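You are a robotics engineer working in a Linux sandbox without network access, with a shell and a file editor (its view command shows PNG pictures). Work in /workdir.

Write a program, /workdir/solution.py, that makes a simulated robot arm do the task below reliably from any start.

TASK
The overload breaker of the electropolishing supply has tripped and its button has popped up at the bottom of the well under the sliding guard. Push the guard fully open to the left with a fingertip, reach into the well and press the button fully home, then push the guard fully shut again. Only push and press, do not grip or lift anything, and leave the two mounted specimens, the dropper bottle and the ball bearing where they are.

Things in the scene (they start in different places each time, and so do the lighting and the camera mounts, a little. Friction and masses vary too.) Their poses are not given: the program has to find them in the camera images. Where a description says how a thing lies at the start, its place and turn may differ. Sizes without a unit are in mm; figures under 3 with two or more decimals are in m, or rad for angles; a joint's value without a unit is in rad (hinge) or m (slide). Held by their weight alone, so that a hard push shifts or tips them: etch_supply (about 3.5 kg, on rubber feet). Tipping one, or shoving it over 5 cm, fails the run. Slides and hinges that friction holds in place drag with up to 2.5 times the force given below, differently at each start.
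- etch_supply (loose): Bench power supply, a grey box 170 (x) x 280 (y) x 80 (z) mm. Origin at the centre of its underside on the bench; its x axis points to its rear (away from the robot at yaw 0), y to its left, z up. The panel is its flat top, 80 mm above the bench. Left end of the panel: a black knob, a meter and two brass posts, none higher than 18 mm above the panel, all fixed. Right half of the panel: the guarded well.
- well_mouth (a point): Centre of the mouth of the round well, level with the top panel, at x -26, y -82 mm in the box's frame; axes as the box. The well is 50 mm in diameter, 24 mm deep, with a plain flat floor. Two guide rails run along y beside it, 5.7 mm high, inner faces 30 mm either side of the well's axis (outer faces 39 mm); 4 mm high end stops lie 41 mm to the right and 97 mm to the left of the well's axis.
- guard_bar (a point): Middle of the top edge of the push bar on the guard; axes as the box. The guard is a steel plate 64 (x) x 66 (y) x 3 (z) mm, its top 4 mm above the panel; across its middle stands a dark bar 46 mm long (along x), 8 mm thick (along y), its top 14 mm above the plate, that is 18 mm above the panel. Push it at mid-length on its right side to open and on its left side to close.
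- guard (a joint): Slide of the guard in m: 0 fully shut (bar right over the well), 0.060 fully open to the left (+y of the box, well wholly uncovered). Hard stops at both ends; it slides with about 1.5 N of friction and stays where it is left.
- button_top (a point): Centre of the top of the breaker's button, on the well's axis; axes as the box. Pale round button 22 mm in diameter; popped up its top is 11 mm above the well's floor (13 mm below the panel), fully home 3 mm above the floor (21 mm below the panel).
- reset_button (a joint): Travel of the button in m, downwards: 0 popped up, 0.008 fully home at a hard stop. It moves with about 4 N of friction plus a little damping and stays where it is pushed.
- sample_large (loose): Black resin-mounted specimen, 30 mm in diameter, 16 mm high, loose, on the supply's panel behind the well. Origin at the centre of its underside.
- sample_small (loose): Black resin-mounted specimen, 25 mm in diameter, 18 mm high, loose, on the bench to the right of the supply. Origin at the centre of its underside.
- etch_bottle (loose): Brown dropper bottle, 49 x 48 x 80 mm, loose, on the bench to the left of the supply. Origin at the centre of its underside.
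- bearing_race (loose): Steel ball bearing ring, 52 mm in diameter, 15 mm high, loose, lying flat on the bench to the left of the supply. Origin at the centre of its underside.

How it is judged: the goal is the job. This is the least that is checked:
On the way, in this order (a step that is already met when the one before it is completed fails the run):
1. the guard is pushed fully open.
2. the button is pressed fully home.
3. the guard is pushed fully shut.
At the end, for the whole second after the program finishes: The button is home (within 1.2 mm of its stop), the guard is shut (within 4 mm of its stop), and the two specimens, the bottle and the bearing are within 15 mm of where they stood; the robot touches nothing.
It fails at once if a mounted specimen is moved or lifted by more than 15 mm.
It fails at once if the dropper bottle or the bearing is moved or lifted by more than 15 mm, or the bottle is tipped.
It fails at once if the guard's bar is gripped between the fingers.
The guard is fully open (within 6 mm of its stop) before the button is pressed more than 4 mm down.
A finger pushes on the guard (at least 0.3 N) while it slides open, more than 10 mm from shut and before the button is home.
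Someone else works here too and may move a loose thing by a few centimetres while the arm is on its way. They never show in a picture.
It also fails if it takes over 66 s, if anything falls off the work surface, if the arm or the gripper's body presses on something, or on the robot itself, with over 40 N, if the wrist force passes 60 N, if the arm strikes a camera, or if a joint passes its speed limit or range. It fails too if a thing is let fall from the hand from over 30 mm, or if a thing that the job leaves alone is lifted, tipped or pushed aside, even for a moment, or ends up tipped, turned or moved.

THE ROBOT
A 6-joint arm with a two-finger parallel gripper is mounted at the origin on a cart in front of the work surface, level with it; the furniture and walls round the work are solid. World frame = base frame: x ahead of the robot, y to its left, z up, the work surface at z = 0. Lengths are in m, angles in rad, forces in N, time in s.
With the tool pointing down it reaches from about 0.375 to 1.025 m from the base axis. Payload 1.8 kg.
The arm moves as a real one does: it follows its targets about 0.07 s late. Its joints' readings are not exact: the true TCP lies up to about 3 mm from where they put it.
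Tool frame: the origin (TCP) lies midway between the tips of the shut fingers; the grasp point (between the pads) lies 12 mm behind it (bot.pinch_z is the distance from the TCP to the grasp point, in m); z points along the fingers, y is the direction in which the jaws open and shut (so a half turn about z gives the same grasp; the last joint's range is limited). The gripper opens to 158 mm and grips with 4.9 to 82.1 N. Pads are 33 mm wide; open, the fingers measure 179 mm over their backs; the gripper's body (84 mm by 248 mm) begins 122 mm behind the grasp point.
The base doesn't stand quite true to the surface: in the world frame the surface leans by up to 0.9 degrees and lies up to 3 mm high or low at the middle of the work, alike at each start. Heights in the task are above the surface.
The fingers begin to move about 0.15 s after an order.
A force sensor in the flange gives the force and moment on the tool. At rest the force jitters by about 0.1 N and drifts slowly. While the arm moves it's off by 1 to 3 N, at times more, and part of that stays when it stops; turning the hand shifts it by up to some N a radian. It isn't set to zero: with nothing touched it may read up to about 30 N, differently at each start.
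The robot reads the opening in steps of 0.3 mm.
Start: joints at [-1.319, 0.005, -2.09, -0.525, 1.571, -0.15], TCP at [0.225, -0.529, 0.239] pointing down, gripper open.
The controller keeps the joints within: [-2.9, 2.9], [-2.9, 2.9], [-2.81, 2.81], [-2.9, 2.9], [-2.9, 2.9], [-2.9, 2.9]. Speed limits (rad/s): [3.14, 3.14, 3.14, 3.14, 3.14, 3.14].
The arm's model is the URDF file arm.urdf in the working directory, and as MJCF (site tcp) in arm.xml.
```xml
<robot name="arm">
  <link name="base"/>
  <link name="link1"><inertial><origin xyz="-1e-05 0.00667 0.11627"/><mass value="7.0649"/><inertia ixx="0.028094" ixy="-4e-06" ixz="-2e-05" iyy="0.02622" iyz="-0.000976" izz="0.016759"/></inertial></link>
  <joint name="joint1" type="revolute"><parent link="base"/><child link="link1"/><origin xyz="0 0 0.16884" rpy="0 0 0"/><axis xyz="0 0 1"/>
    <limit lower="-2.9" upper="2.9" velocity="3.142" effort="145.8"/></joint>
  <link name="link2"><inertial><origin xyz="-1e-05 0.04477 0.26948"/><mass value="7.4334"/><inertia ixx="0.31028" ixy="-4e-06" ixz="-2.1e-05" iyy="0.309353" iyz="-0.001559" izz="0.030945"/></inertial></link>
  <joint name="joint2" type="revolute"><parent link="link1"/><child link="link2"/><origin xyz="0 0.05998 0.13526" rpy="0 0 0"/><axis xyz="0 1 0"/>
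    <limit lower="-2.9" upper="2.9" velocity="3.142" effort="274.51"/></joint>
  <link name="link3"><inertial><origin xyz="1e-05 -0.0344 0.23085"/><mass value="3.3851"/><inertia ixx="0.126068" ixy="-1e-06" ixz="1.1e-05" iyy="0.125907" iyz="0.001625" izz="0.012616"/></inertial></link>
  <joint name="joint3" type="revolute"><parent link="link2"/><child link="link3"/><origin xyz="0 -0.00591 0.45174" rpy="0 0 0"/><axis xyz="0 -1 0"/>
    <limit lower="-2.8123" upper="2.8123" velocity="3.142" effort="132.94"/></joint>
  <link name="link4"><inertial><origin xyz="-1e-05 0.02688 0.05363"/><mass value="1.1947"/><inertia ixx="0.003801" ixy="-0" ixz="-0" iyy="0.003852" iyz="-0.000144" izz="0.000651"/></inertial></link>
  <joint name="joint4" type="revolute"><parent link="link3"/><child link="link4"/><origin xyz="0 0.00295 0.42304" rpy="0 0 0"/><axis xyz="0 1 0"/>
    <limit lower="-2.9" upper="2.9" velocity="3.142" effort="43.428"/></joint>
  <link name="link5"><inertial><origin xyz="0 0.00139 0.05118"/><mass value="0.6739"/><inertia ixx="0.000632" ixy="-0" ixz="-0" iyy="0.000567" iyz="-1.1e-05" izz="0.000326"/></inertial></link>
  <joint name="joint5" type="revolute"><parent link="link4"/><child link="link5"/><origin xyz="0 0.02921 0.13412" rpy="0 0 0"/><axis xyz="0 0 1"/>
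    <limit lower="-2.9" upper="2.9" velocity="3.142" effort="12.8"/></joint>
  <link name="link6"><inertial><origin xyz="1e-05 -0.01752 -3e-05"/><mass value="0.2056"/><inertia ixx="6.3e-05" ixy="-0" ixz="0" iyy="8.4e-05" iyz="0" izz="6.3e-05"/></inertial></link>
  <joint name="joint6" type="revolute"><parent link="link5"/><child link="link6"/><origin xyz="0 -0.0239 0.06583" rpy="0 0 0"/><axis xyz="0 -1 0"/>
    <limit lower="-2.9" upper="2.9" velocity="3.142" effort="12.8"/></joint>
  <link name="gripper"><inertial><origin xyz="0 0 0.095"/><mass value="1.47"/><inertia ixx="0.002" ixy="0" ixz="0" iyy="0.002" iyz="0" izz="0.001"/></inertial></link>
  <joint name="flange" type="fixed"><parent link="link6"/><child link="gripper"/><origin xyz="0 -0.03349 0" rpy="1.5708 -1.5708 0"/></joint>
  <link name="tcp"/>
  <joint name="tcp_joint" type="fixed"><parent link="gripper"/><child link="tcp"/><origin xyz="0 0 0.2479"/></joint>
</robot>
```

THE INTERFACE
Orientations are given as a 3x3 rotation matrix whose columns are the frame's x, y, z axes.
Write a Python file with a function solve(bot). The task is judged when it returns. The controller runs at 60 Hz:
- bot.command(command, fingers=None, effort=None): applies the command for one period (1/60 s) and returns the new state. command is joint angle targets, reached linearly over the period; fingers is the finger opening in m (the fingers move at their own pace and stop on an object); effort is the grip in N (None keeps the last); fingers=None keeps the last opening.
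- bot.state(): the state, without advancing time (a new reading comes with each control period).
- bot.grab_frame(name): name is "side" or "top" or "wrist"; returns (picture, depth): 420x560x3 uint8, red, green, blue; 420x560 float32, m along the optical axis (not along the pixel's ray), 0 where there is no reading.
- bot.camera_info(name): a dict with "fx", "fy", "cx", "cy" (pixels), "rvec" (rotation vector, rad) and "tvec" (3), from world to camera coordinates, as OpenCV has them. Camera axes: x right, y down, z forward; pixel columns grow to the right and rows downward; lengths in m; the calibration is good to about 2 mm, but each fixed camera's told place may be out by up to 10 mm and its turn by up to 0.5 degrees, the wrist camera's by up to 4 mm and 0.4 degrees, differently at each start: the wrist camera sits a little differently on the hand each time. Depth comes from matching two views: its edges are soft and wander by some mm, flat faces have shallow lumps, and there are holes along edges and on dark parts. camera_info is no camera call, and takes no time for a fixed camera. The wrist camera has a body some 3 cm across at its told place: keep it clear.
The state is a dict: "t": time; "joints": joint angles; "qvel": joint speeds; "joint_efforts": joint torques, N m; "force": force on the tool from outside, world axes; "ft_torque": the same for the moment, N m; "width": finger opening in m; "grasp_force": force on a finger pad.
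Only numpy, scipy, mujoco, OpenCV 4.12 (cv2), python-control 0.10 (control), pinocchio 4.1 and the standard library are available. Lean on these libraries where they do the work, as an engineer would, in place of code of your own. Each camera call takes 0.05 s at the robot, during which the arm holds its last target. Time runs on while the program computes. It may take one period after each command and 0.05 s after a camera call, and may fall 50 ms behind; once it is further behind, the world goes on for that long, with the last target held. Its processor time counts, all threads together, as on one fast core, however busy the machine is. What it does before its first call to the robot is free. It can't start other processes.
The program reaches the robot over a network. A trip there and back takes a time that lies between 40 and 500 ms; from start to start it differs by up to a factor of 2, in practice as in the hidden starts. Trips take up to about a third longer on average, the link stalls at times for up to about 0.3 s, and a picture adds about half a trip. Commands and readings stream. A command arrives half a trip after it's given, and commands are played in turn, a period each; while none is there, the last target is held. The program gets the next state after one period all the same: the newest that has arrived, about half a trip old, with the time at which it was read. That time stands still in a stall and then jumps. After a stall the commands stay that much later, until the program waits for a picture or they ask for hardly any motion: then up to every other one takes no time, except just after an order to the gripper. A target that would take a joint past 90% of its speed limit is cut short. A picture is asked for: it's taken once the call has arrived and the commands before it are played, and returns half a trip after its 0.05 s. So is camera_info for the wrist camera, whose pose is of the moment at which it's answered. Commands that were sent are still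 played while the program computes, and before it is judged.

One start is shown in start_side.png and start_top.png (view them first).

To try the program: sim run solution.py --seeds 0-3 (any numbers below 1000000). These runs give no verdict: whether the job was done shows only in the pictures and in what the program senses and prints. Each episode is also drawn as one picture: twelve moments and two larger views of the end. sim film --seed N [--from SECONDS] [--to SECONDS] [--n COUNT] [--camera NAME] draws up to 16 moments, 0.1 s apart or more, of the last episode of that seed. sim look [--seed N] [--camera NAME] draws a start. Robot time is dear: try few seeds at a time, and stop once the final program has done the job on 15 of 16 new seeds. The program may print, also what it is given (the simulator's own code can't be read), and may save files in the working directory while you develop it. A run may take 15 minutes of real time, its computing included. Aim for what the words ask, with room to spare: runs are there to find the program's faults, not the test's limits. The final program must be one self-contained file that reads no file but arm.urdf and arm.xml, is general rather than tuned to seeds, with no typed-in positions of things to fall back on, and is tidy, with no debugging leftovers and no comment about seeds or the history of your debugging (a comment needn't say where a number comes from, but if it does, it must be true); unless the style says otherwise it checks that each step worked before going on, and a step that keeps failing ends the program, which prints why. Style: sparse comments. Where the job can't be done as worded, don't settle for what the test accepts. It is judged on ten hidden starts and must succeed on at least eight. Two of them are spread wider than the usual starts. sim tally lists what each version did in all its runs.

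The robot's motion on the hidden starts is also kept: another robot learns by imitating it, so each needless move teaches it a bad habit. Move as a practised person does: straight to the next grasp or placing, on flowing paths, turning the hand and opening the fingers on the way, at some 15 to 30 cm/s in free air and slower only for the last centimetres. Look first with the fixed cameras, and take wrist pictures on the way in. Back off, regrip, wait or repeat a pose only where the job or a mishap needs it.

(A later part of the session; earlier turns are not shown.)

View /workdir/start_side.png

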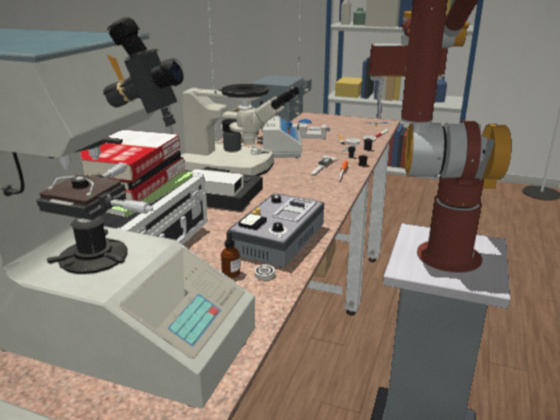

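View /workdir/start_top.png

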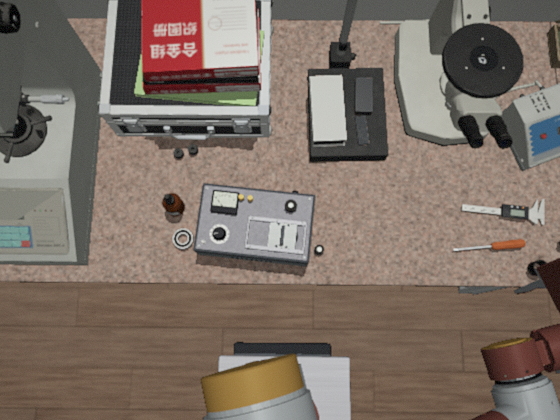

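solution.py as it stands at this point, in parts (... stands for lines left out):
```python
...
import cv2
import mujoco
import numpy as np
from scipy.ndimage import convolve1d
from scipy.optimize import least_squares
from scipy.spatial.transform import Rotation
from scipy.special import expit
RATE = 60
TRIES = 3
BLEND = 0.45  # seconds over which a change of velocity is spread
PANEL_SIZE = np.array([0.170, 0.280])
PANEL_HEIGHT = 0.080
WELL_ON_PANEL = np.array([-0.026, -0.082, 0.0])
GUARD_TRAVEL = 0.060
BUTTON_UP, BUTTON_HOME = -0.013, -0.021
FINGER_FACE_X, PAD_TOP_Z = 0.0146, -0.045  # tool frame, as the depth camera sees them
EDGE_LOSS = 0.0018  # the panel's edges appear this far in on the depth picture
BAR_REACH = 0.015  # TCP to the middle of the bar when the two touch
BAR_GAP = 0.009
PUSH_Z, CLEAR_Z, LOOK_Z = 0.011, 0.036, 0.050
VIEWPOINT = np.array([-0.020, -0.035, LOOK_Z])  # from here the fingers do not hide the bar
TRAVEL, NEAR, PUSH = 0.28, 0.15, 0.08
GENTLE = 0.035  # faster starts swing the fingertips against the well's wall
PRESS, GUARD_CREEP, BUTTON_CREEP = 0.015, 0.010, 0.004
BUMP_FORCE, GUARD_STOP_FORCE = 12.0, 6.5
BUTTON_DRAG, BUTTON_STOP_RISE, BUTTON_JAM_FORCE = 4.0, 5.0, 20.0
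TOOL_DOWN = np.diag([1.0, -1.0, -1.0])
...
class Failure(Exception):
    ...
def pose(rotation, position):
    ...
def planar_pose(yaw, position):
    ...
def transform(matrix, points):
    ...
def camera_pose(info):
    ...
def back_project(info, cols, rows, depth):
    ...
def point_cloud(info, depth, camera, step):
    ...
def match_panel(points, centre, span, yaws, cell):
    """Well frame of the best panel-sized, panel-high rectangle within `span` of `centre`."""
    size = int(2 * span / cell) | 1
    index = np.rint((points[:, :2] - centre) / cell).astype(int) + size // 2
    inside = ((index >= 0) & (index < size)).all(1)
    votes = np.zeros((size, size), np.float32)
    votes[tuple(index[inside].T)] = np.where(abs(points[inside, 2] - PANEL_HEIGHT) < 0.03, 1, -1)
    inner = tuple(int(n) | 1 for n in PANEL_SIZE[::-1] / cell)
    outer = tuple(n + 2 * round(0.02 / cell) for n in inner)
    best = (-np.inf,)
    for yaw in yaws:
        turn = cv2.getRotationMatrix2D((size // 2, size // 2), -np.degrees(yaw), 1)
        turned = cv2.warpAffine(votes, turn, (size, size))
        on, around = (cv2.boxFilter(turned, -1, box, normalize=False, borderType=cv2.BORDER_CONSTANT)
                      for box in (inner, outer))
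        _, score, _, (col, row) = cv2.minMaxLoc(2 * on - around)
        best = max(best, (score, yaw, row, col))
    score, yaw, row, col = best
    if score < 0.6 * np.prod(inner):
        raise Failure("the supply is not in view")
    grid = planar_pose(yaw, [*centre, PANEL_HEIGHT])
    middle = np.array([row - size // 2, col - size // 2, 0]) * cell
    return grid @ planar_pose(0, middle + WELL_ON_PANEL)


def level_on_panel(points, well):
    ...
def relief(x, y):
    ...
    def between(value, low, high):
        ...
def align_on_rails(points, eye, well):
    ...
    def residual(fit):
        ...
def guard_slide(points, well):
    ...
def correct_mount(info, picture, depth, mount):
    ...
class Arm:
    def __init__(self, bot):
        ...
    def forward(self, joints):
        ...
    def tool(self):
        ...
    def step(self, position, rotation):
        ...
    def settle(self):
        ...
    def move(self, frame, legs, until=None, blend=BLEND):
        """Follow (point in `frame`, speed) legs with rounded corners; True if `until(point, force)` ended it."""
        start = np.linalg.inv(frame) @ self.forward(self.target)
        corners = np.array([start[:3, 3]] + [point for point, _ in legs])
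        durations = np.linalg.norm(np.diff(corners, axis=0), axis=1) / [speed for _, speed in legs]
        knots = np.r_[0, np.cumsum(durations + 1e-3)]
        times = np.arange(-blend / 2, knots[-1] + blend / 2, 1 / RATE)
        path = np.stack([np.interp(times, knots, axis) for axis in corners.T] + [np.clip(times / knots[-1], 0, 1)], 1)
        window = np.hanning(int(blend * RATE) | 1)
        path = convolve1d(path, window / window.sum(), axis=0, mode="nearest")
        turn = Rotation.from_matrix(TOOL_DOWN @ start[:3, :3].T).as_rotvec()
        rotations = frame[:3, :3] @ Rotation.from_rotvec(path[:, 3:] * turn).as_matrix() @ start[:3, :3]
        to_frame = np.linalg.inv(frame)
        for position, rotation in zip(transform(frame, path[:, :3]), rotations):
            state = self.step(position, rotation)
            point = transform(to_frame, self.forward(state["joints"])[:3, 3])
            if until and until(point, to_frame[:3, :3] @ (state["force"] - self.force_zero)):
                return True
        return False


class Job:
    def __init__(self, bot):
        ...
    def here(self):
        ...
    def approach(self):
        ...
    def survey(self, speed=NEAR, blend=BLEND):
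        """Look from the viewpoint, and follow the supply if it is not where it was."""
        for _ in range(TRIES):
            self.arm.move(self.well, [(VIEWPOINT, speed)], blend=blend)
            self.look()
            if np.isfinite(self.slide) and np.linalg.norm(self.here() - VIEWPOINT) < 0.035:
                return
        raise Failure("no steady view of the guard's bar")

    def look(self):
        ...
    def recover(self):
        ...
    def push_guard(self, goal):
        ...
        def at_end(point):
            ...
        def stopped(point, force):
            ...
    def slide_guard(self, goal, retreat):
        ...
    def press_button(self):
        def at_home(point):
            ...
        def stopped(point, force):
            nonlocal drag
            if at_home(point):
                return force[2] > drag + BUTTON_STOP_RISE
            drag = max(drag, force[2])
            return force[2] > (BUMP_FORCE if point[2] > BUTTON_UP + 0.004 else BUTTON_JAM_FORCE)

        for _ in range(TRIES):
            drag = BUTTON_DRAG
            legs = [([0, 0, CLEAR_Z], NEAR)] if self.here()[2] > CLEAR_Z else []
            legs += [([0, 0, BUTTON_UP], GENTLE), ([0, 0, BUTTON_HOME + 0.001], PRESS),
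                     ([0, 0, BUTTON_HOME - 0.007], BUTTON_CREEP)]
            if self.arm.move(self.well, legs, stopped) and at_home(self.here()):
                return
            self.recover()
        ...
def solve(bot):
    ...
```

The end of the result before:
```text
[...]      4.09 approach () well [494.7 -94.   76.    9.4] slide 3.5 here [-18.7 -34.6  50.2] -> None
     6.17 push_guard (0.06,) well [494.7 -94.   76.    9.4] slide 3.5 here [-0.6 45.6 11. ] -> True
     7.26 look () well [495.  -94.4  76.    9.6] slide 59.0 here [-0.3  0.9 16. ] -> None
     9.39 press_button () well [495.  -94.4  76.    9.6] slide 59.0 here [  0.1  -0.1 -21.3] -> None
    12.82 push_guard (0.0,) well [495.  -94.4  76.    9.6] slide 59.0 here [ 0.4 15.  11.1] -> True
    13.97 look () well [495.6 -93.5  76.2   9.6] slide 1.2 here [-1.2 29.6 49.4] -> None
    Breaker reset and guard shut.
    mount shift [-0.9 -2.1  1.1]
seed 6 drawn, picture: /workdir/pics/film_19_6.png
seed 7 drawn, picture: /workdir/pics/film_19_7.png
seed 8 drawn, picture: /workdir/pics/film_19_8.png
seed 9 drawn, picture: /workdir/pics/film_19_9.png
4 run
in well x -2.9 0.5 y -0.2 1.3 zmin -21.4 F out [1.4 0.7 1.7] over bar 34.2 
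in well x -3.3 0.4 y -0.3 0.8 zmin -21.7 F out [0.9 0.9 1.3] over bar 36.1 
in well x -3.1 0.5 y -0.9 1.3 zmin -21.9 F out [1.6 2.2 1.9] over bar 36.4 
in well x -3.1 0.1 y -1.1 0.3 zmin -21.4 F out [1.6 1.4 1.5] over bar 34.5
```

```bash
cd /workdir; python3 - <<'E'
s=open('solution.py').read()
def rep(a,b):
    global s
    assert s.count(a)==1,a
    s=s.replace(a,b)
rep("VIEWPOINT) < 0.035","VIEWPOINT) < 0.06")
rep('''< 0.0035:
''','''< 0.0035:
                    print(f"Guard against its stop, seen at {1000 * self.slide:.1f} mm.")
''')
rep('''and at_home(self.here()):
''','''and at_home(self.here()):
                print(f"Button against its stop, {-1000 * self.here()[2]:.1f} mm below the panel.")
''')
rep("    size = int(2","    size = int(2")
rep('''        path = np.stack([np.interp(times, knots, axis) for axis in corners.T] + [np.clip(times / knots[-1], 0, 1)], 1)
''','''        progress = np.clip(times / knots[-1], 0, 1)
        path = np.stack([np.interp(times, knots, axis) for axis in corners.T] + [progress], 1)
''')
open('solution.py','w').write(s)
E
cat > dev/inj.py <<'E'
_mv=Arm.move;_n=[0]
def mv(self,frame,legs,until=None,**k):
    if until:
        _n[0]+=1;u=until
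        if _n[0]==1:until=lambda p,f:p[1]>.01 or u(p,f)
        if _n[0]==3:until=lambda p,f:p[2]<-.002 or u(p,f)
        if _n[0]==5:until=lambda p,f:(p[1]>.06 and p[2]<.02) or u(p,f)
    return _mv(self,frame,legs,until,**k)
Arm.move=mv
_gs=guard_slide
def guard_slide(points,well):
    x,y,z=transform(np.linalg.inv(well),points).T;k=(np.hypot(x,y)<.008)&(z<-.005)
    if k.sum()>5:print('   button top seen %.1f (%d pts)'%(1e3*np.median(z[k]),k.sum()))
    return _gs(points,well)
E
(cat solution.py dev/inj.py; echo EXTRA=0; cat dev/tail.py) > dev/t.py; sim run dev/t.py --seeds 10; cat solution.py
```

```text
seed 10: ran (25.4 s, 0.07 s of it while the program computed)
  peaks (forces smoothed over 0.04 s; joint_speed as a share of its limit): {'wrist_N': 34.87, 'joint_speed': 0.19}
  printed:
     2.58 look () well [ 421.3 -149.5   76.1  -12. ] slide 2.4 here [-18.5 -37.6  55.4] -> None
     2.58 approach () well [ 421.3 -149.5   76.1  -12. ] slide 2.4 here [-18.5 -37.6  55.4] -> None
     4.03 push_guard (0.06,) well [ 421.3 -149.5   76.1  -12. ] slide 2.4 here [ 0.  10.6 10.6] -> False
       button top seen -14.3 (62 pts)
     6.20 look () well [ 421.4 -149.8   76.5  -11.9] slide 36.3 here [-19.7 -35.1  50. ] -> None
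     8.07 push_guard (0.06,) well [ 421.4 -149.8   76.5  -11.9] slide 36.3 here [-0.5 45.5 10.6] -> True
     9.08 look () well [ 421.6 -150.6   76.5  -12.1] slide 59.0 here [-0.7  1.4 15.7] -> None
    Guard against its stop, seen at 59.0 mm.
       button top seen -14.1 (66 pts)
    12.09 look () well [ 421.5 -149.8   76.5  -12. ] slide 58.6 here [-19.6 -36.3  50.4] -> None
    Button against its stop, 22.1 mm below the panel.
    15.38 press_button () well [ 421.5 -149.8   76.5  -12. ] slide 58.6 here [  0.2  -0.3 -22.1] -> None
    17.68 push_guard (0.0,) well [ 421.5 -149.8   76.5  -12. ] slide 58.6 here [-0.2 82.6 18.2] -> False
       button top seen -21.2 (63 pts)
    20.20 look () well [ 421.2 -149.8   76.4  -12. ] slide 58.8 here [-19.1 -34.6  51.3] -> None
    22.88 push_guard (0.0,) well [ 421.2 -149.8   76.4  -12. ] slide 58.8 here [-1.7 14.5  9.7] -> True
    24.01 look () well [ 421.8 -149.5   76.3  -11.9] slide 0.7 here [-1.7 30.3 48.7] -> None
    Guard against its stop, seen at 0.7 mm.
    Breaker reset and guard shut.
    mount shift [ 1.1  2.4 -1.5]
seed 10 drawn, picture: /workdir/pics/film_20_10.png
1 run
"""Reset the supply's breaker with the shut fingertips: guard open, button home, guard shut.

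Contact moves are planned in the well frame: origin at the well's mouth, axes as the box.
"""
import cv2
import mujoco
import numpy as np
from scipy.ndimage import convolve1d
from scipy.optimize import least_squares
from scipy.spatial.transform import Rotation
from scipy.special import expit

RATE = 60
TRIES = 3
BLEND = 0.45  # seconds over which a change of velocity is spread

PANEL_SIZE = np.array([0.170, 0.280])
PANEL_HEIGHT = 0.080
WELL_ON_PANEL = np.array([-0.026, -0.082, 0.0])
GUARD_TRAVEL = 0.060
BUTTON_UP, BUTTON_HOME = -0.013, -0.021

FINGER_FACE_X, PAD_TOP_Z = 0.0146, -0.045  # tool frame, as the depth camera sees them
EDGE_LOSS = 0.0018  # the panel's edges appear this far in on the depth picture
BAR_REACH = 0.015  # TCP to the middle of the bar when the two touch
BAR_GAP = 0.009
PUSH_Z, CLEAR_Z, LOOK_Z = 0.011, 0.036, 0.050
VIEWPOINT = np.array([-0.020, -0.035, LOOK_Z])  # from here the fingers do not hide the bar

TRAVEL, NEAR, PUSH = 0.28, 0.15, 0.08
GENTLE = 0.035  # faster starts swing the fingertips against the well's wall
PRESS, GUARD_CREEP, BUTTON_CREEP = 0.015, 0.010, 0.004
BUMP_FORCE, GUARD_STOP_FORCE = 12.0, 6.5
BUTTON_DRAG, BUTTON_STOP_RISE, BUTTON_JAM_FORCE = 4.0, 5.0, 20.0
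TOOL_DOWN = np.diag([1.0, -1.0, -1.0])

cv2.setNumThreads(1)


class Failure(Exception):
    pass


def pose(rotation, position):
    matrix = np.eye(4)
    matrix[:3, :3], matrix[:3, 3] = rotation, position
    return matrix


def planar_pose(yaw, position):
    return pose(Rotation.from_euler("z", yaw).as_matrix(), position)


def transform(matrix, points):
    return np.asarray(points) @ matrix[:3, :3].T + matrix[:3, 3]


def camera_pose(info):
    return np.linalg.inv(pose(cv2.Rodrigues(info["rvec"])[0], np.ravel(info["tvec"])))


def back_project(info, cols, rows, depth):
    x, y = (cols - info["cx"]) / info["fx"], (rows - info["cy"]) / info["fy"]
    return np.stack([x * depth, y * depth, np.ones_like(x) * depth], -1)


def point_cloud(info, depth, camera, step):
    rows, cols = step * np.array(np.nonzero(depth[::step, ::step]))
    return transform(camera, back_project(info, cols, rows, depth[rows, cols]))


def match_panel(points, centre, span, yaws, cell):
    """Well frame of the best panel-sized, panel-high rectangle within `span` of `centre`."""
    size = int(2 * span / cell) | 1
    index = np.rint((points[:, :2] - centre) / cell).astype(int) + size // 2
    inside = ((index >= 0) & (index < size)).all(1)
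    votes = np.zeros((size, size), np.float32)
    votes[tuple(index[inside].T)] = np.where(abs(points[inside, 2] - PANEL_HEIGHT) < 0.03, 1, -1)
    inner = tuple(int(n) | 1 for n in PANEL_SIZE[::-1] / cell)
    outer = tuple(n + 2 * round(0.02 / cell) for n in inner)
    best = (-np.inf,)
    for yaw in yaws:
        turn = cv2.getRotationMatrix2D((size // 2, size // 2), -np.degrees(yaw), 1)
        turned = cv2.warpAffine(votes, turn, (size, size))
        on, around = (cv2.boxFilter(turned, -1, box, normalize=False, borderType=cv2.BORDER_CONSTANT)
                      for box in (inner, outer))
        _, score, _, (col, row) = cv2.minMaxLoc(2 * on - around)
        best = max(best, (score, yaw, row, col))
    score, yaw, row, col = best
    if score < 0.6 * np.prod(inner):
        raise Failure("the supply is not in view")
    grid = planar_pose(yaw, [*centre, PANEL_HEIGHT])
    middle = np.array([row - size // 2, col - size // 2, 0]) * cell
    return grid @ planar_pose(0, middle + WELL_ON_PANEL)


def level_on_panel(points, well):
    local = transform(np.linalg.inv(well), points)
    local = local[(abs(local[:, :2] + WELL_ON_PANEL[:2]) < PANEL_SIZE / 2 - 0.008).all(1)
                  & (abs(local[:, 2]) < 0.03)]
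    design = np.c_[local[:, :2], np.ones(len(local))]
    plane = np.array([0, 0, np.percentile(local[:, 2], 35)])
    for band in (0.003, 0.002, 0.0015, 0.0015):
        flat = abs(design @ plane - local[:, 2]) < band
        plane = np.linalg.lstsq(design[flat], local[flat, 2], rcond=None)[0]
    tilt = Rotation.from_rotvec([plane[1], -plane[0], 0]).as_matrix()
    return well @ pose(tilt, [0, 0, plane[2]])


def relief(x, y):
    """Soft-edged height of the rails, the end stops and the drop round the panel."""
    def between(value, low, high):
        return expit(np.minimum(value - low, high - value) / 0.0008)

    low, high = (side * (PANEL_SIZE / 2 - EDGE_LOSS) - WELL_ON_PANEL[:2] for side in (-1, 1))
    panel = between(x, low[0], high[0]) * between(y, low[1], high[1])
    rails = between(abs(x), 0.030, 0.039) * between(y, -0.043, 0.099)
    stops = between(x, -0.030, 0.030) * between(abs(y - 0.028), 0.067, 0.071)
    return 0.006 * (panel - 1) + 0.0057 * rails + 0.004 * stops


def align_on_rails(points, eye, well):
    to_well = np.linalg.inv(well)
    local, eye = transform(to_well, points), transform(to_well, eye)
    local = local[local[:, 2] < 0.008]
    # Points beyond the panel's edge are drawn back along their rays to the panel's level.
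    height = np.maximum(local[:, 2], -0.006)
    level = np.maximum(local[:, 2], 0)
    x, y = (eye + (local - eye) * ((level - eye[2]) / (local[:, 2] - eye[2]))[:, None])[:, :2].T
    frame = (abs(x) < 0.047) & (abs(y - 0.028) < 0.079) & ~((abs(x) < 0.028) & (abs(y - 0.028) < 0.063))
    rim = abs((abs(np.c_[x, y] + WELL_ON_PANEL[:2]) - PANEL_SIZE / 2).max(1)) < 0.010
    x, y, height = (values[frame | rim] for values in (x, y, height))

    def residual(fit):
        cos, sin = np.cos(fit[2]), np.sin(fit[2])
        dx, dy = x - fit[0], y - fit[1]
        return 1000 * (relief(cos * dx + sin * dy, cos * dy - sin * dx) - height)

    result = least_squares(residual, np.zeros(3), x_scale=[1, 1, 10], loss="soft_l1", ftol=1e-4, max_nfev=20)
    if np.mean(abs(result.fun) < 2) < 0.7:
        raise Failure("the guard's rails are not where the panel should have them")
    return well @ planar_pose(result.x[2], [*result.x[:2], 0])


def guard_slide(points, well):
    """Place of the bar along the rails; NaN if it is hidden."""
    x, y, z = transform(np.linalg.inv(well), points).T
    bar = (abs(x) < 0.022) & (abs(y - GUARD_TRAVEL / 2) < 0.042) & (abs(z - 0.017) < 0.003)
    return np.median(y[bar]) if bar.sum() >= 15 else np.nan


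def correct_mount(info, picture, depth, mount):
    """Shift the wrist camera's mount so that the shut fingers appear where they are on the tool."""
    rows, cols = np.nonzero((depth > 0) & (depth < 0.25))
    x, y, z = transform(mount, back_project(info, cols, rows, depth[rows, cols])).T
    redness = np.log((picture[rows, cols, 0] + 1.0) / (picture[rows, cols, 1] + 1.0))
    crown = (abs(x) < 0.008) & (abs(y) < 0.012) & (abs(z - PAD_TOP_Z) < 0.015)
    face = (abs(x - FINGER_FACE_X) < 0.009) & (abs(y) < 0.010) & (abs(z + 0.022) < 0.012)
    if min(crown.sum(), face.sum()) < 50:
        raise Failure("the shut fingers are not in view")
    pads = crown & (redness > np.percentile(redness[crown], [10, 90]).mean())
    seen = np.array([np.median(x[face]), np.median(y[pads]), np.median(z[pads])])
    return planar_pose(0, [FINGER_FACE_X, 0, PAD_TOP_Z] - seen) @ mount


class Arm:
    def __init__(self, bot):
        self.bot = bot
        self.model = mujoco.MjModel.from_xml_path("arm.xml")
        self.data = mujoco.MjData(self.model)
        self.target = np.array(bot.state()["joints"])
        self.force_zero = np.array(bot.state()["force"])

    def forward(self, joints):
        self.data.qpos[:] = joints
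        mujoco.mj_kinematics(self.model, self.data)
        site = self.data.site("tcp")
        return pose(site.xmat.reshape(3, 3), site.xpos)

    def tool(self):
        return self.forward(self.bot.state()["joints"])

    def step(self, position, rotation):
        jacobian = np.zeros((6, 6))
        for _ in range(2):
            tool = self.forward(self.target)
            error = np.r_[position - tool[:3, 3], Rotation.from_matrix(rotation @ tool[:3, :3].T).as_rotvec()]
            mujoco.mj_comPos(self.model, self.data)
            mujoco.mj_jacSite(self.model, self.data, jacobian[:3], jacobian[3:], self.model.site("tcp").id)
            self.target = self.target + np.linalg.solve(jacobian, error)
        return self.bot.command(self.target, fingers=0.0)

    def settle(self):
        for _ in range(6):
            self.bot.command(self.target)

    def move(self, frame, legs, until=None, blend=BLEND):
        """Follow (point in `frame`, speed) legs with rounded corners; True if `until(point, force)` ended it."""
        start = np.linalg.inv(frame) @ self.forward(self.target)
        corners = np.array([start[:3, 3]] + [point for point, _ in legs])
        durations = np.linalg.norm(np.diff(corners, axis=0), axis=1) / [speed for _, speed in legs]
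        knots = np.r_[0, np.cumsum(durations + 1e-3)]
        times = np.arange(-blend / 2, knots[-1] + blend / 2, 1 / RATE)
        progress = np.clip(times / knots[-1], 0, 1)
        path = np.stack([np.interp(times, knots, axis) for axis in corners.T] + [progress], 1)
        window = np.hanning(int(blend * RATE) | 1)
        path = convolve1d(path, window / window.sum(), axis=0, mode="nearest")
        turn = Rotation.from_matrix(TOOL_DOWN @ start[:3, :3].T).as_rotvec()
        rotations = frame[:3, :3] @ Rotation.from_rotvec(path[:, 3:] * turn).as_matrix() @ start[:3, :3]
        to_frame = np.linalg.inv(frame)
        for position, rotation in zip(transform(frame, path[:, :3]), rotations):
            state = self.step(position, rotation)
            point = transform(to_frame, self.forward(state["joints"])[:3, 3])
            if until and until(point, to_frame[:3, :3] @ (state["force"] - self.force_zero)):
                return True
        return False


class Job:
    def __init__(self, bot):
        self.bot = bot
        self.arm = Arm(bot)
        self.lens = bot.camera_info("wrist")
        self.mount = np.linalg.inv(self.arm.tool()) @ camera_pose(self.lens)
        self.calibrated = False
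        self.well = None
        self.slide = 0.0

    def here(self):
        return transform(np.linalg.inv(self.well), self.arm.tool()[:3, 3])

    def approach(self):
        info = self.bot.camera_info("top")
        points = point_cloud(info, self.bot.grab_frame("top")[1], camera_pose(info), 1)
        self.well = match_panel(points, np.array([0.65, 0.0]), 0.55, np.radians(np.arange(-60, 61, 2)), 0.005)
        self.survey(TRAVEL, blend=0.7)

    def survey(self, speed=NEAR, blend=BLEND):
        """Look from the viewpoint, and follow the supply if it is not where it was."""
        for _ in range(TRIES):
            self.arm.move(self.well, [(VIEWPOINT, speed)], blend=blend)
            self.look()
            if np.isfinite(self.slide) and np.linalg.norm(self.here() - VIEWPOINT) < 0.06:
                return
        raise Failure("no steady view of the guard's bar")

    def look(self):
        """Update the well frame and the guard's slide from a wrist picture."""
        self.arm.settle()
        picture, depth = self.bot.grab_frame("wrist")
        self.arm.force_zero = np.array(self.bot.state()["force"])
        if not self.calibrated:
            self.mount = correct_mount(self.lens, picture, depth, self.mount)
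            self.calibrated = True
        camera = self.arm.tool() @ self.mount
        tip_depth = np.linalg.inv(self.mount)[2, 3]
        hand = ((depth > 0) & (depth < tip_depth - 0.012)).astype(np.uint8)
        depth = np.where(cv2.dilate(hand, np.ones((11, 11))), 0, depth)
        points = point_cloud(self.lens, depth, camera, 2)
        yaws = np.arctan2(self.well[1, 0], self.well[0, 0]) + np.radians(np.arange(-18, 19, 2))
        well = match_panel(points, transform(self.well, -WELL_ON_PANEL)[:2], 0.24, yaws, 0.004)
        self.well = align_on_rails(points, camera[:3, 3], level_on_panel(points, well))
        self.slide = guard_slide(points, self.well)

    def recover(self):
        x, y, z = self.here()
        self.arm.move(self.well, [([x, y, max(z, 0) + 0.006], GENTLE), ([x, y, LOOK_Z], NEAR)])
        self.survey()

    def push_guard(self, goal):
        """Get behind the bar and push it towards `goal`; True if the stop was felt there."""
        way = 1 if goal else -1
        behind, end = self.slide - way * (BAR_REACH + BAR_GAP), goal - way * BAR_REACH
        legs = []
        if self.here()[2] < 0:
            legs += [([0, 0, 0.006], GENTLE), ([0, 0, CLEAR_Z], NEAR)]
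        legs += [([0, behind, CLEAR_Z], NEAR), ([0, behind, PUSH_Z], PUSH),
                 ([0, behind + way * BAR_GAP, PUSH_Z], GENTLE),
                 ([0, end, PUSH_Z], PUSH), ([0, end + way * 0.012, PUSH_Z], GUARD_CREEP)]

        def at_end(point):
            return abs(point[1] - end) < 0.005 and point[2] < PUSH_Z + 0.006

        def stopped(point, force):
            if at_end(point):
                return -way * force[1] > GUARD_STOP_FORCE
            return point[2] > BUTTON_UP and np.linalg.norm(force) > BUMP_FORCE

        return self.arm.move(self.well, legs, stopped) and at_end(self.here())

    def slide_guard(self, goal, retreat):
        for _ in range(TRIES):
            if self.push_guard(goal):
                self.arm.move(self.well, retreat)
                self.look()
                if abs(self.slide - goal) < 0.0035:
                    print(f"Guard against its stop, seen at {1000 * self.slide:.1f} mm.")
                    return
            self.recover()
        raise Failure(f"the guard was not felt and seen at its {1000 * goal:.0f} mm stop; "
                      f"it is at {1000 * self.slide:.0f} mm")

    def press_button(self):
        def at_home(point):
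            return point[2] < BUTTON_HOME + 0.004

        def stopped(point, force):
            nonlocal drag
            if at_home(point):
                return force[2] > drag + BUTTON_STOP_RISE
            drag = max(drag, force[2])
            return force[2] > (BUMP_FORCE if point[2] > BUTTON_UP + 0.004 else BUTTON_JAM_FORCE)

        for _ in range(TRIES):
            drag = BUTTON_DRAG
            legs = [([0, 0, CLEAR_Z], NEAR)] if self.here()[2] > CLEAR_Z else []
            legs += [([0, 0, BUTTON_UP], GENTLE), ([0, 0, BUTTON_HOME + 0.001], PRESS),
                     ([0, 0, BUTTON_HOME - 0.007], BUTTON_CREEP)]
            if self.arm.move(self.well, legs, stopped) and at_home(self.here()):
                print(f"Button against its stop, {-1000 * self.here()[2]:.1f} mm below the panel.")
                return
            self.recover()
        raise Failure("the button's stop was not felt at its home depth")


def solve(bot):
    try:
        job = Job(bot)
        job.approach()
        job.slide_guard(GUARD_TRAVEL, retreat=[([0, 0, PUSH_Z + 0.005], NEAR)])
        job.press_button()
        job.slide_guard(0.0, retreat=[([0, BAR_REACH + BAR_GAP, PUSH_Z], PUSH), ([0, 0.032, LOOK_Z], NEAR)])
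    except Failure as failure:
        print(f"Stopped: {failure}.")
    else:
        print("Breaker reset and guard shut.")
```

```bash
cd /workdir; cat > dev/pk.py <<'E'
import sys,glob,pickle,time;sys.path.insert(0,'.')
from solution import *
np.set_printoptions(precision=1,suppress=True,linewidth=250)
class B:
    def state(s):return dict(joints=np.zeros(6),force=np.zeros(3))
A=Arm(B())
S,F,EV,lens,m0,m1=pickle.load(open(sorted(glob.glob('dev/r_*'))[-1],'rb'))
e=[e for e in EV if e[0]=='press_button'][0];wi=np.linalg.inv(e[4])
i=np.argmax([np.linalg.norm(s['force']-e[6]) for q,s in S])
for t in range(i-90,i+40,3):
    q,s=S[t];print(t-e[3],'%.3f'%s['t'],transform(wi,A.forward(q)[:3,3])*1e3,transform(wi,A.forward(s['joints'])[:3,3])*1e3,wi[:3,:3]@(s['force']-e[6]))
E
python3 dev/pk.py
```

```text
-72 14.208 [ -0.    0.  -15.8] [  0.1  -0.1 -10.5] [-0.1 -0.4 -0.3]
-69 14.250 [ -0.    0.  -16.5] [ -0.   -0.1 -11.8] [-0.  -0.3 -0.2]
-66 14.308 [ -0.    0.  -17.3] [ -0.1  -0.1 -13.3] [-1.1  0.5  0.3]
-63 14.350 [ -0.   0. -18.] [ -0.1  -0.1 -14.2] [-0.9 -0.  -0.1]
-60 14.408 [ -0.    0.  -18.7] [  0.   -0.1 -15.1] [-1.4 -0.2 -0.1]
-57 14.450 [ -0.    0.  -19.3] [  0.1  -0.2 -15.5] [-5.   0.7  6.4]
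-54 14.500 [ -0.    0.  -19.8] [  0.1  -0.2 -16.1] [-4.7  0.7  6.5]
-51 14.558 [  0.    0.  -20.2] [  0.1  -0.2 -17. ] [-4.6  1.3  6.3]
-48 14.608 [  0.   -0.  -20.5] [  0.1  -0.2 -17.6] [-4.6  1.   6. ]
-45 14.658 [  0.    0.  -20.7] [  0.1  -0.2 -18.4] [-4.5  1.3  6.2]
-42 14.700 [  0.    0.  -20.9] [  0.1  -0.2 -18.9] [-4.6  1.2  6. ]
-39 14.758 [ -0.    0.  -21.1] [  0.1  -0.2 -19.5] [-4.3  1.1  6. ]
-36 14.800 [  0.    0.  -21.3] [  0.1  -0.2 -19.9] [-4.4  1.4  5.7]
-33 14.850 [  0.    0.  -21.5] [  0.1  -0.2 -20.1] [-4.3  1.3  5.9]
-30 14.900 [ -0.    0.  -21.7] [  0.1  -0.2 -20.4] [-4.   1.4  5.9]
-27 14.958 [ -0.    0.  -21.9] [  0.1  -0.2 -20.6] [-4.4  1.4  6.1]
-24 15.008 [ -0.   -0.  -22.1] [  0.1  -0.2 -20.8] [-4.4  1.4  6. ]
-21 15.050 [ -0.    0.  -22.3] [  0.1  -0.2 -21. ] [-4.5  1.4  6. ]
-18 15.100 [ -0.    0.  -22.5] [  0.1  -0.2 -21.1] [-4.1  1.3  5.8]
-15 15.150 [  0.   -0.  -22.7] [  0.1  -0.2 -21.4] [-4.2  1.4  5.9]
-12 15.208 [  0.   -0.  -22.9] [  0.1  -0.2 -21.6] [-4.6  1.1  6. ]
-9 15.258 [ -0.   -0.  -23.1] [  0.1  -0.2 -21.8] [-4.7  1.1  5.9]
-6 15.300 [  0.   -0.  -23.3] [  0.1  -0.2 -21.9] [-4.7  1.2  5.9]
-3 15.350 [ -0.    0.  -23.5] [  0.1  -0.3 -22. ] [-7.   2.  10.3]
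0 15.408 [  0.   -0.  -23.6] [  0.2  -0.3 -22.1] [-9.6  2.8 15. ]
3 15.458 [  0.    0.  -23.6] [  0.2  -0.3 -22.1] [-11.3   3.3  18.3]
6 15.508 [  0.    0.  -23.6] [  0.3  -0.3 -22.2] [-13.6   4.1  21.5]
9 15.550 [  0.   -0.  -23.4] [  0.3  -0.3 -22.2] [-15.    4.4  24. ]
12 15.608 [ -0.    0.  -22.9] [  0.3  -0.3 -22.3] [-17.1   5.   28.1]
15 15.658 [ -0.   0. -22.] [  0.3  -0.3 -22.3] [-18.    5.2  29.5]
18 15.708 [ -0.    0.  -20.7] [  0.3  -0.3 -22.3] [-18.5   5.5  29.4]
21 15.758 [ -0.    0.  -19.2] [  0.3  -0.3 -22.3] [-18.1   5.7  29.1]
24 15.808 [ -0.    0.  -17.5] [  0.3  -0.3 -22.3] [-18.    5.2  29.1]
27 15.858 [ -0.    0.  -15.7] [  0.3  -0.3 -22.2] [-13.7   3.9  20.2]
30 15.908 [ -0.   0. -14.] [  0.1  -0.2 -22. ] [-0.9 -0.8  0.6]
33 15.950 [ -0.    0.  -12.2] [ -0.4  -0.1 -21.5] [ 0.6 -0.8 -0.6]
36 16.000 [ -0.    0.  -10.5] [ -1.8   0.6 -20.8] [-0.4 -0.5  0.2]
39 16.058 [-0.   0.  -8.7] [ -3.1   1.  -19.4] [-0.6 -0.2 -0.5]
42 16.108 [-0.  0. -7.] [ -3.    1.  -17.3] [-0.1 -1.  -1.1]
45 16.158 [-0.   0.  -5.3] [ -2.1   0.9 -14.7] [ 0.1 -0.4 -0.7]
48 16.208 [-0.   0.  -3.5] [ -1.4   0.5 -12.2] [ 0.5 -0.7 -0.2]
51 16.258 [-0.   0.  -1.8] [-0.9  0.5 -9.9] [ 0.2 -0.3 -0.5]
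54 16.308 [-0.  0.  0.] [-0.7  0.4 -7.8] [-0.8  0.  -0.9]
57 16.350 [-0.   0.   1.9] [-0.6  0.4 -6.2] [ 0.1 -0.8 -0.5]
```

```bash
cd /workdir; sed -i 's/BUTTON_CREEP = 0.015, 0.010, 0.004/BUTTON_CREEP = 0.015, 0.010, 0.0025/; s/BUTTON_HOME + 0.001\], PRESS/BUTTON_HOME + 0.0005], PRESS/' solution.py; sim run solution.py --seeds 100-107
```

```text
seed 100: ran (14.15 s)
  peaks (forces smoothed over 0.04 s; joint_speed as a share of its limit): {'wrist_N': 23.79, 'joint_speed': 0.23}
  printed:
    Guard against its stop, seen at 58.9 mm.
    Button against its stop, 21.2 mm below the panel.
    Guard against its stop, seen at 0.6 mm.
    Breaker reset and guard shut.
seed 101: ran (14.81 s)
  peaks (forces smoothed over 0.04 s; joint_speed as a share of its limit): {'wrist_N': 20.71, 'joint_speed': 0.2}
  printed:
    Guard against its stop, seen at 59.4 mm.
    Button against its stop, 21.7 mm below the panel.
    Guard against its stop, seen at 0.0 mm.
    Breaker reset and guard shut.
seed 102: ran (14.47 s)
  peaks (forces smoothed over 0.04 s; joint_speed as a share of its limit): {'wrist_N': 31.61, 'joint_speed': 0.2}
  printed:
    Guard against its stop, seen at 59.6 mm.
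    Button against its stop, 21.4 mm below the panel.
    Guard against its stop, seen at 0.0 mm.
    Breaker reset and guard shut.
seed 103: ran (14.31 s)
  peaks (forces smoothed over 0.04 s; joint_speed as a share of its limit): {'wrist_N': 18.42, 'joint_speed': 0.2}
  printed:
    Guard against its stop, seen at 59.3 mm.
    Button against its stop, 21.6 mm below the panel.
    Guard against its stop, seen at 0.1 mm.
    Breaker reset and guard shut.
seed 104: ran (13.72 s)
  peaks (forces smoothed over 0.04 s; joint_speed as a share of its limit): {'wrist_N': 20.07, 'joint_speed': 0.2}
  printed:
    Guard against its stop, seen at 59.4 mm.
    Button against its stop, 21.4 mm below the panel.
    Guard against its stop, seen at 0.5 mm.
    Breaker reset and guard shut.
seed 105: ran (14.72 s)
  peaks (forces smoothed over 0.04 s; joint_speed as a share of its limit): {'wrist_N': 18.4, 'joint_speed': 0.21}
  printed:
    Guard against its stop, seen at 58.7 mm.
    Button against its stop, 21.8 mm below the panel.
    Guard against its stop, seen at 0.6 mm.
    Breaker reset and guard shut.
seed 106: ran (13.72 s)
  peaks (forces smoothed over 0.04 s; joint_speed as a share of its limit): {'wrist_N': 18.15, 'joint_speed': 0.25}
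  printed:
    Guard against its stop, seen at 58.5 mm.
    Button against its stop, 21.7 mm below the panel.
    Guard against its stop, seen at 0.8 mm.
    Breaker reset and guard shut.
seed 107: ran (14.82 s)
  peaks (forces smoothed over 0.04 s; joint_speed as a share of its limit): {'wrist_N': 22.23, 'joint_speed': 0.19}
  printed:
    Guard against its stop, seen at 59.5 mm.
    Button against its stop, 21.6 mm below the panel.
    Guard against its stop, seen at 0.4 mm.
    Breaker reset and guard shut.
seed 100 drawn, picture: /workdir/pics/film_28_100.png
seed 101 drawn, picture: /workdir/pics/film_28_101.png
seed 102 drawn, picture: /workdir/pics/film_28_102.png
seed 103 drawn, picture: /workdir/pics/film_28_103.png
seed 104 drawn, picture: /workdir/pics/film_28_104.png
seed 105 drawn, picture: /workdir/pics/film_28_105.png
seed 106 drawn, picture: /workdir/pics/film_28_106.png
seed 107 drawn, picture: /workdir/pics/film_28_107.png
8 run
```

```bash
cd /workdir; sim run solution.py --seeds 108-115 | grep -v -e printed -e drawn; sim tally; python3 - <<'E'
import cv2,glob,numpy as np
fs=sorted(glob.glob('pics/film_*_1[01][0-9].png'),key=lambda f:f[-7:])
ims=[cv2.resize(cv2.imread(f)[675:,:600],(480,360),interpolation=3) for f in fs]
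cv2.imwrite('dev/a.png',np.vstack([np.hstack(ims[i:i+4]) for i in range(0,16,4)]))
E
```

View /workdir/dev/a.png

```bash
cd /workdir; sim film --seed 102 --from 2.5 --to 13.5 --n 16 --camera wrist
```

```text
seed 108: ran (14.57 s)
  peaks (forces smoothed over 0.04 s; joint_speed as a share of its limit): {'wrist_N': 21.92, 'joint_speed': 0.23}
    Guard against its stop, seen at 58.7 mm.
    Button against its stop, 21.7 mm below the panel.
    Guard against its stop, seen at 0.5 mm.
    Breaker reset and guard shut.
seed 109: ran (15.41 s)
  peaks (forces smoothed over 0.04 s; joint_speed as a share of its limit): {'wrist_N': 29.57, 'joint_speed': 0.24}
    Guard against its stop, seen at 59.1 mm.
    Button against its stop, 21.3 mm below the panel.
    Guard against its stop, seen at 0.5 mm.
    Breaker reset and guard shut.
seed 110: ran (13.75 s)
  peaks (forces smoothed over 0.04 s; joint_speed as a share of its limit): {'wrist_N': 16.31, 'joint_speed': 0.18}
    Guard against its stop, seen at 58.9 mm.
    Button against its stop, 21.3 mm below the panel.
    Guard against its stop, seen at 0.3 mm.
    Breaker reset and guard shut.
seed 111: ran (14.27 s)
  peaks (forces smoothed over 0.04 s; joint_speed as a share of its limit): {'wrist_N': 15.85, 'joint_speed': 0.19}
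    Guard against its stop, seen at 58.4 mm.
    Button against its stop, 22.2 mm below the panel.
    Guard against its stop, seen at 1.1 mm.
    Breaker reset and guard shut.
seed 112: ran (14.51 s, 0.05 s of it while the program computed)
  peaks (forces smoothed over 0.04 s; joint_speed as a share of its limit): {'wrist_N': 25.79, 'joint_speed': 0.23}
    Guard against its stop, seen at 59.4 mm.
    Button against its stop, 21.5 mm below the panel.
    Guard against its stop, seen at -0.0 mm.
    Breaker reset and guard shut.
seed 113: ran (14.28 s)
  peaks (forces smoothed over 0.04 s; joint_speed as a share of its limit): {'wrist_N': 24.2, 'joint_speed': 0.18}
    Guard against its stop, seen at 58.7 mm.
    Button against its stop, 22.3 mm below the panel.
    Guard against its stop, seen at 0.7 mm.
    Breaker reset and guard shut.
seed 114: ran (13.85 s)
  peaks (forces smoothed over 0.04 s; joint_speed as a share of its limit): {'wrist_N': 18.29, 'joint_speed': 0.18}
    Guard against its stop, seen at 58.9 mm.
    Button against its stop, 22.2 mm below the panel.
    Guard against its stop, seen at 0.1 mm.
    Breaker reset and guard shut.
seed 115: ran (14.23 s)
  peaks (forces smoothed over 0.04 s; joint_speed as a share of its limit): {'wrist_N': 18.58, 'joint_speed': 0.22}
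    Guard against its stop, seen at 59.8 mm.
    Button against its stop, 21.9 mm below the panel.
    Guard against its stop, seen at -0.3 mm.
    Breaker reset and guard shut.
8 run
version 1, dev/grab.py: 6 runs, on seeds 0-5; peak wrist force 0 N, highest fall 0 mm, largest shift of a thing to be left alone 0 mm
version 2, dev/hover.py: 3 runs, on seeds 0-2; peak wrist force 7 N, highest fall 0 mm, largest shift of a thing to be left alone 0 mm
version 3, dev/t.py: 2 runs, on seeds 0-1; peak wrist force 31 N, highest fall 0 mm, largest shift of a thing to be left alone 2 mm
version 4, dev/t.py: 4 runs, on seeds 0,3-5; peak wrist force 26 N, highest fall 0 mm, largest shift of a thing to be left alone 1 mm
version 5, dev/t.py: 4 runs, on seeds 6-9; peak wrist force 24 N, highest fall 0 mm, largest shift of a thing to be left alone 2 mm
version 6, dev/t.py: 1 runs, on seeds 10; peak wrist force 35 N, highest fall 0 mm, largest shift of a thing to be left alone 0 mm
version 7, solution.py as it stands: 16 runs, on seeds 100-115; peak wrist force 32 N, highest fall 0 mm, largest shift of a thing to be left alone 1 mm
```

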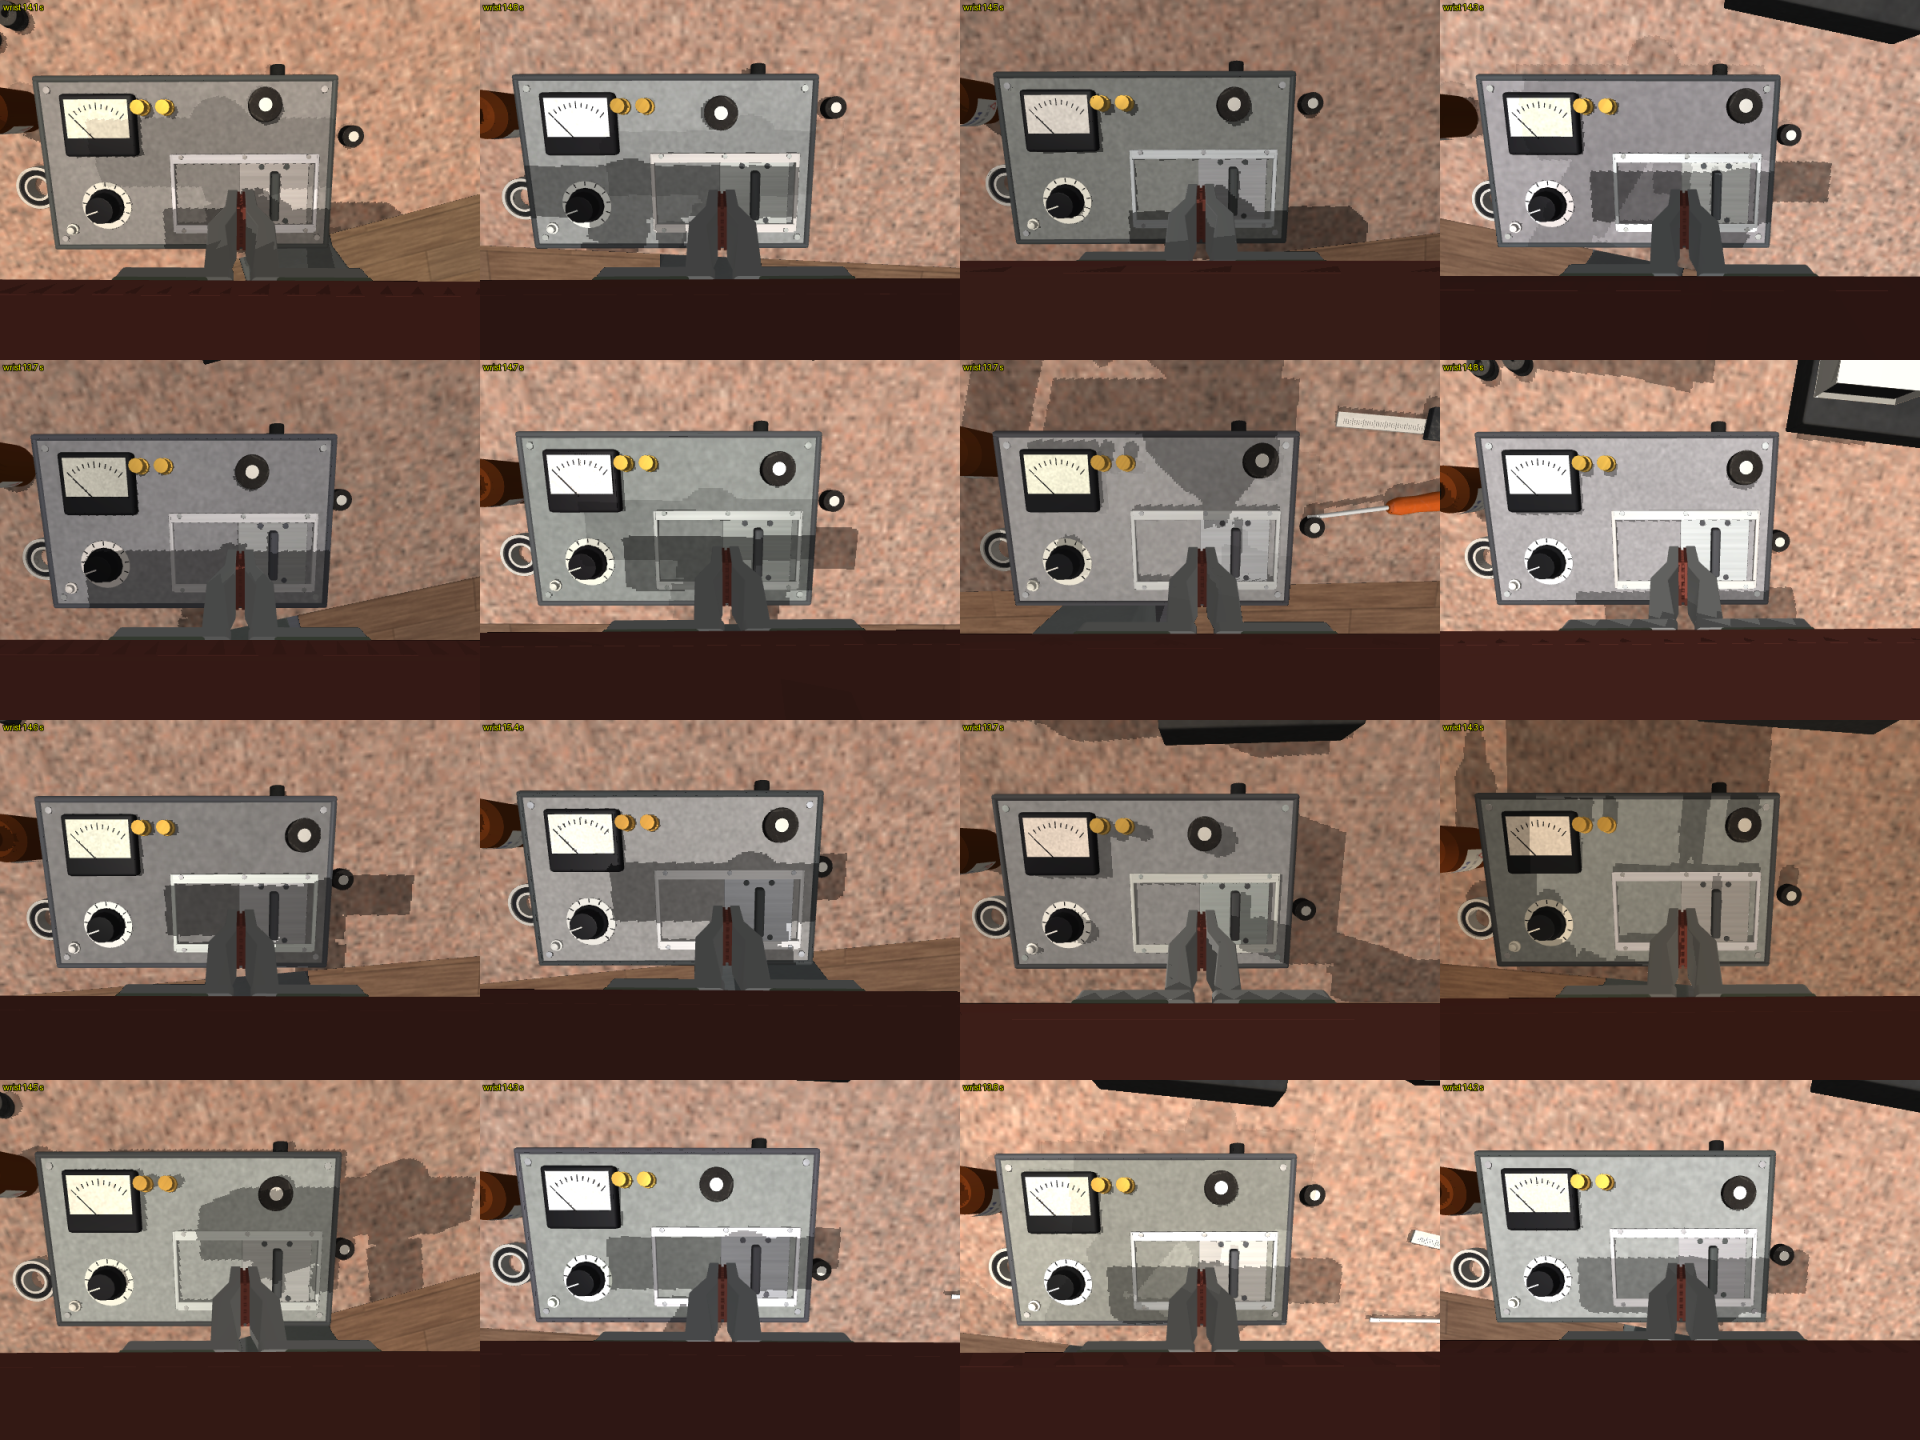

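```text
picture: /workdir/pics/part_0_102.png
```

View /workdir/pics/part_0_102.png

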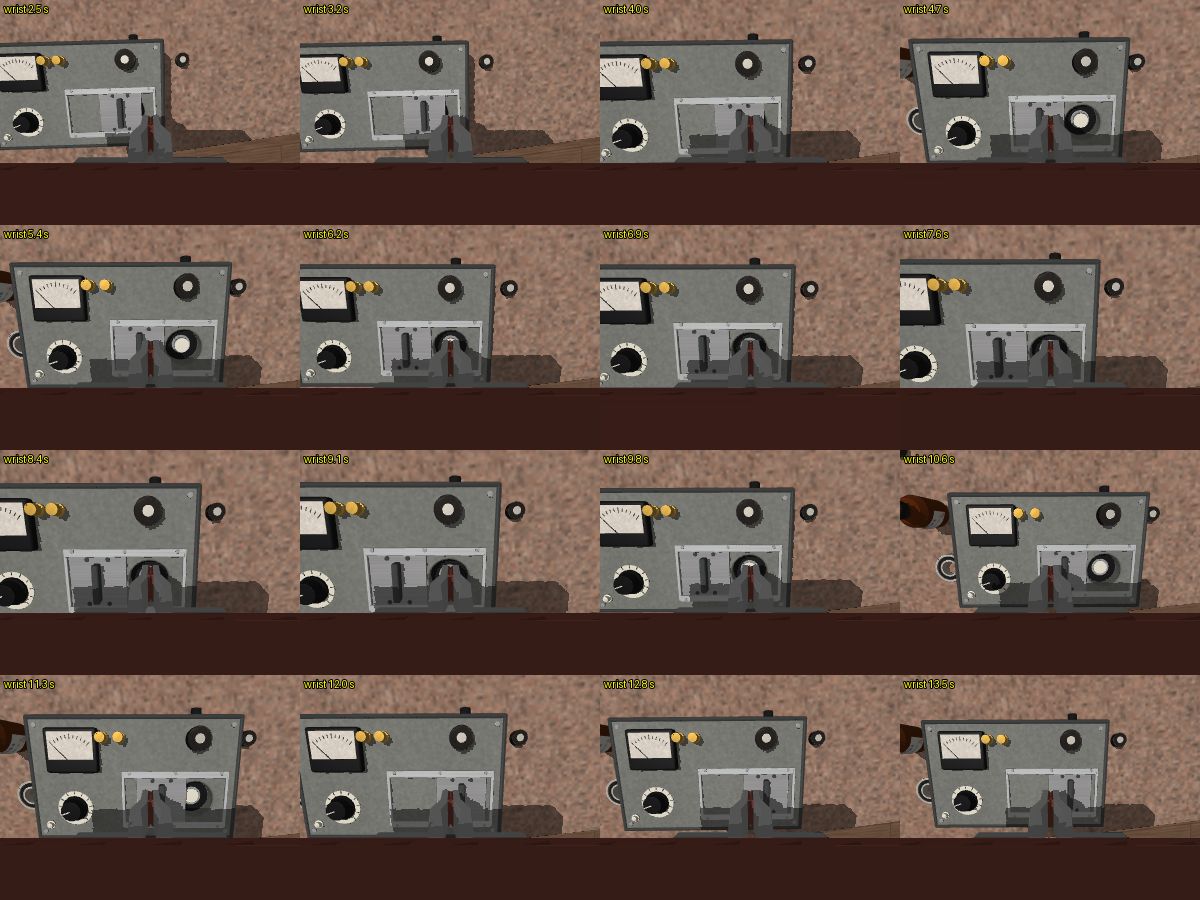

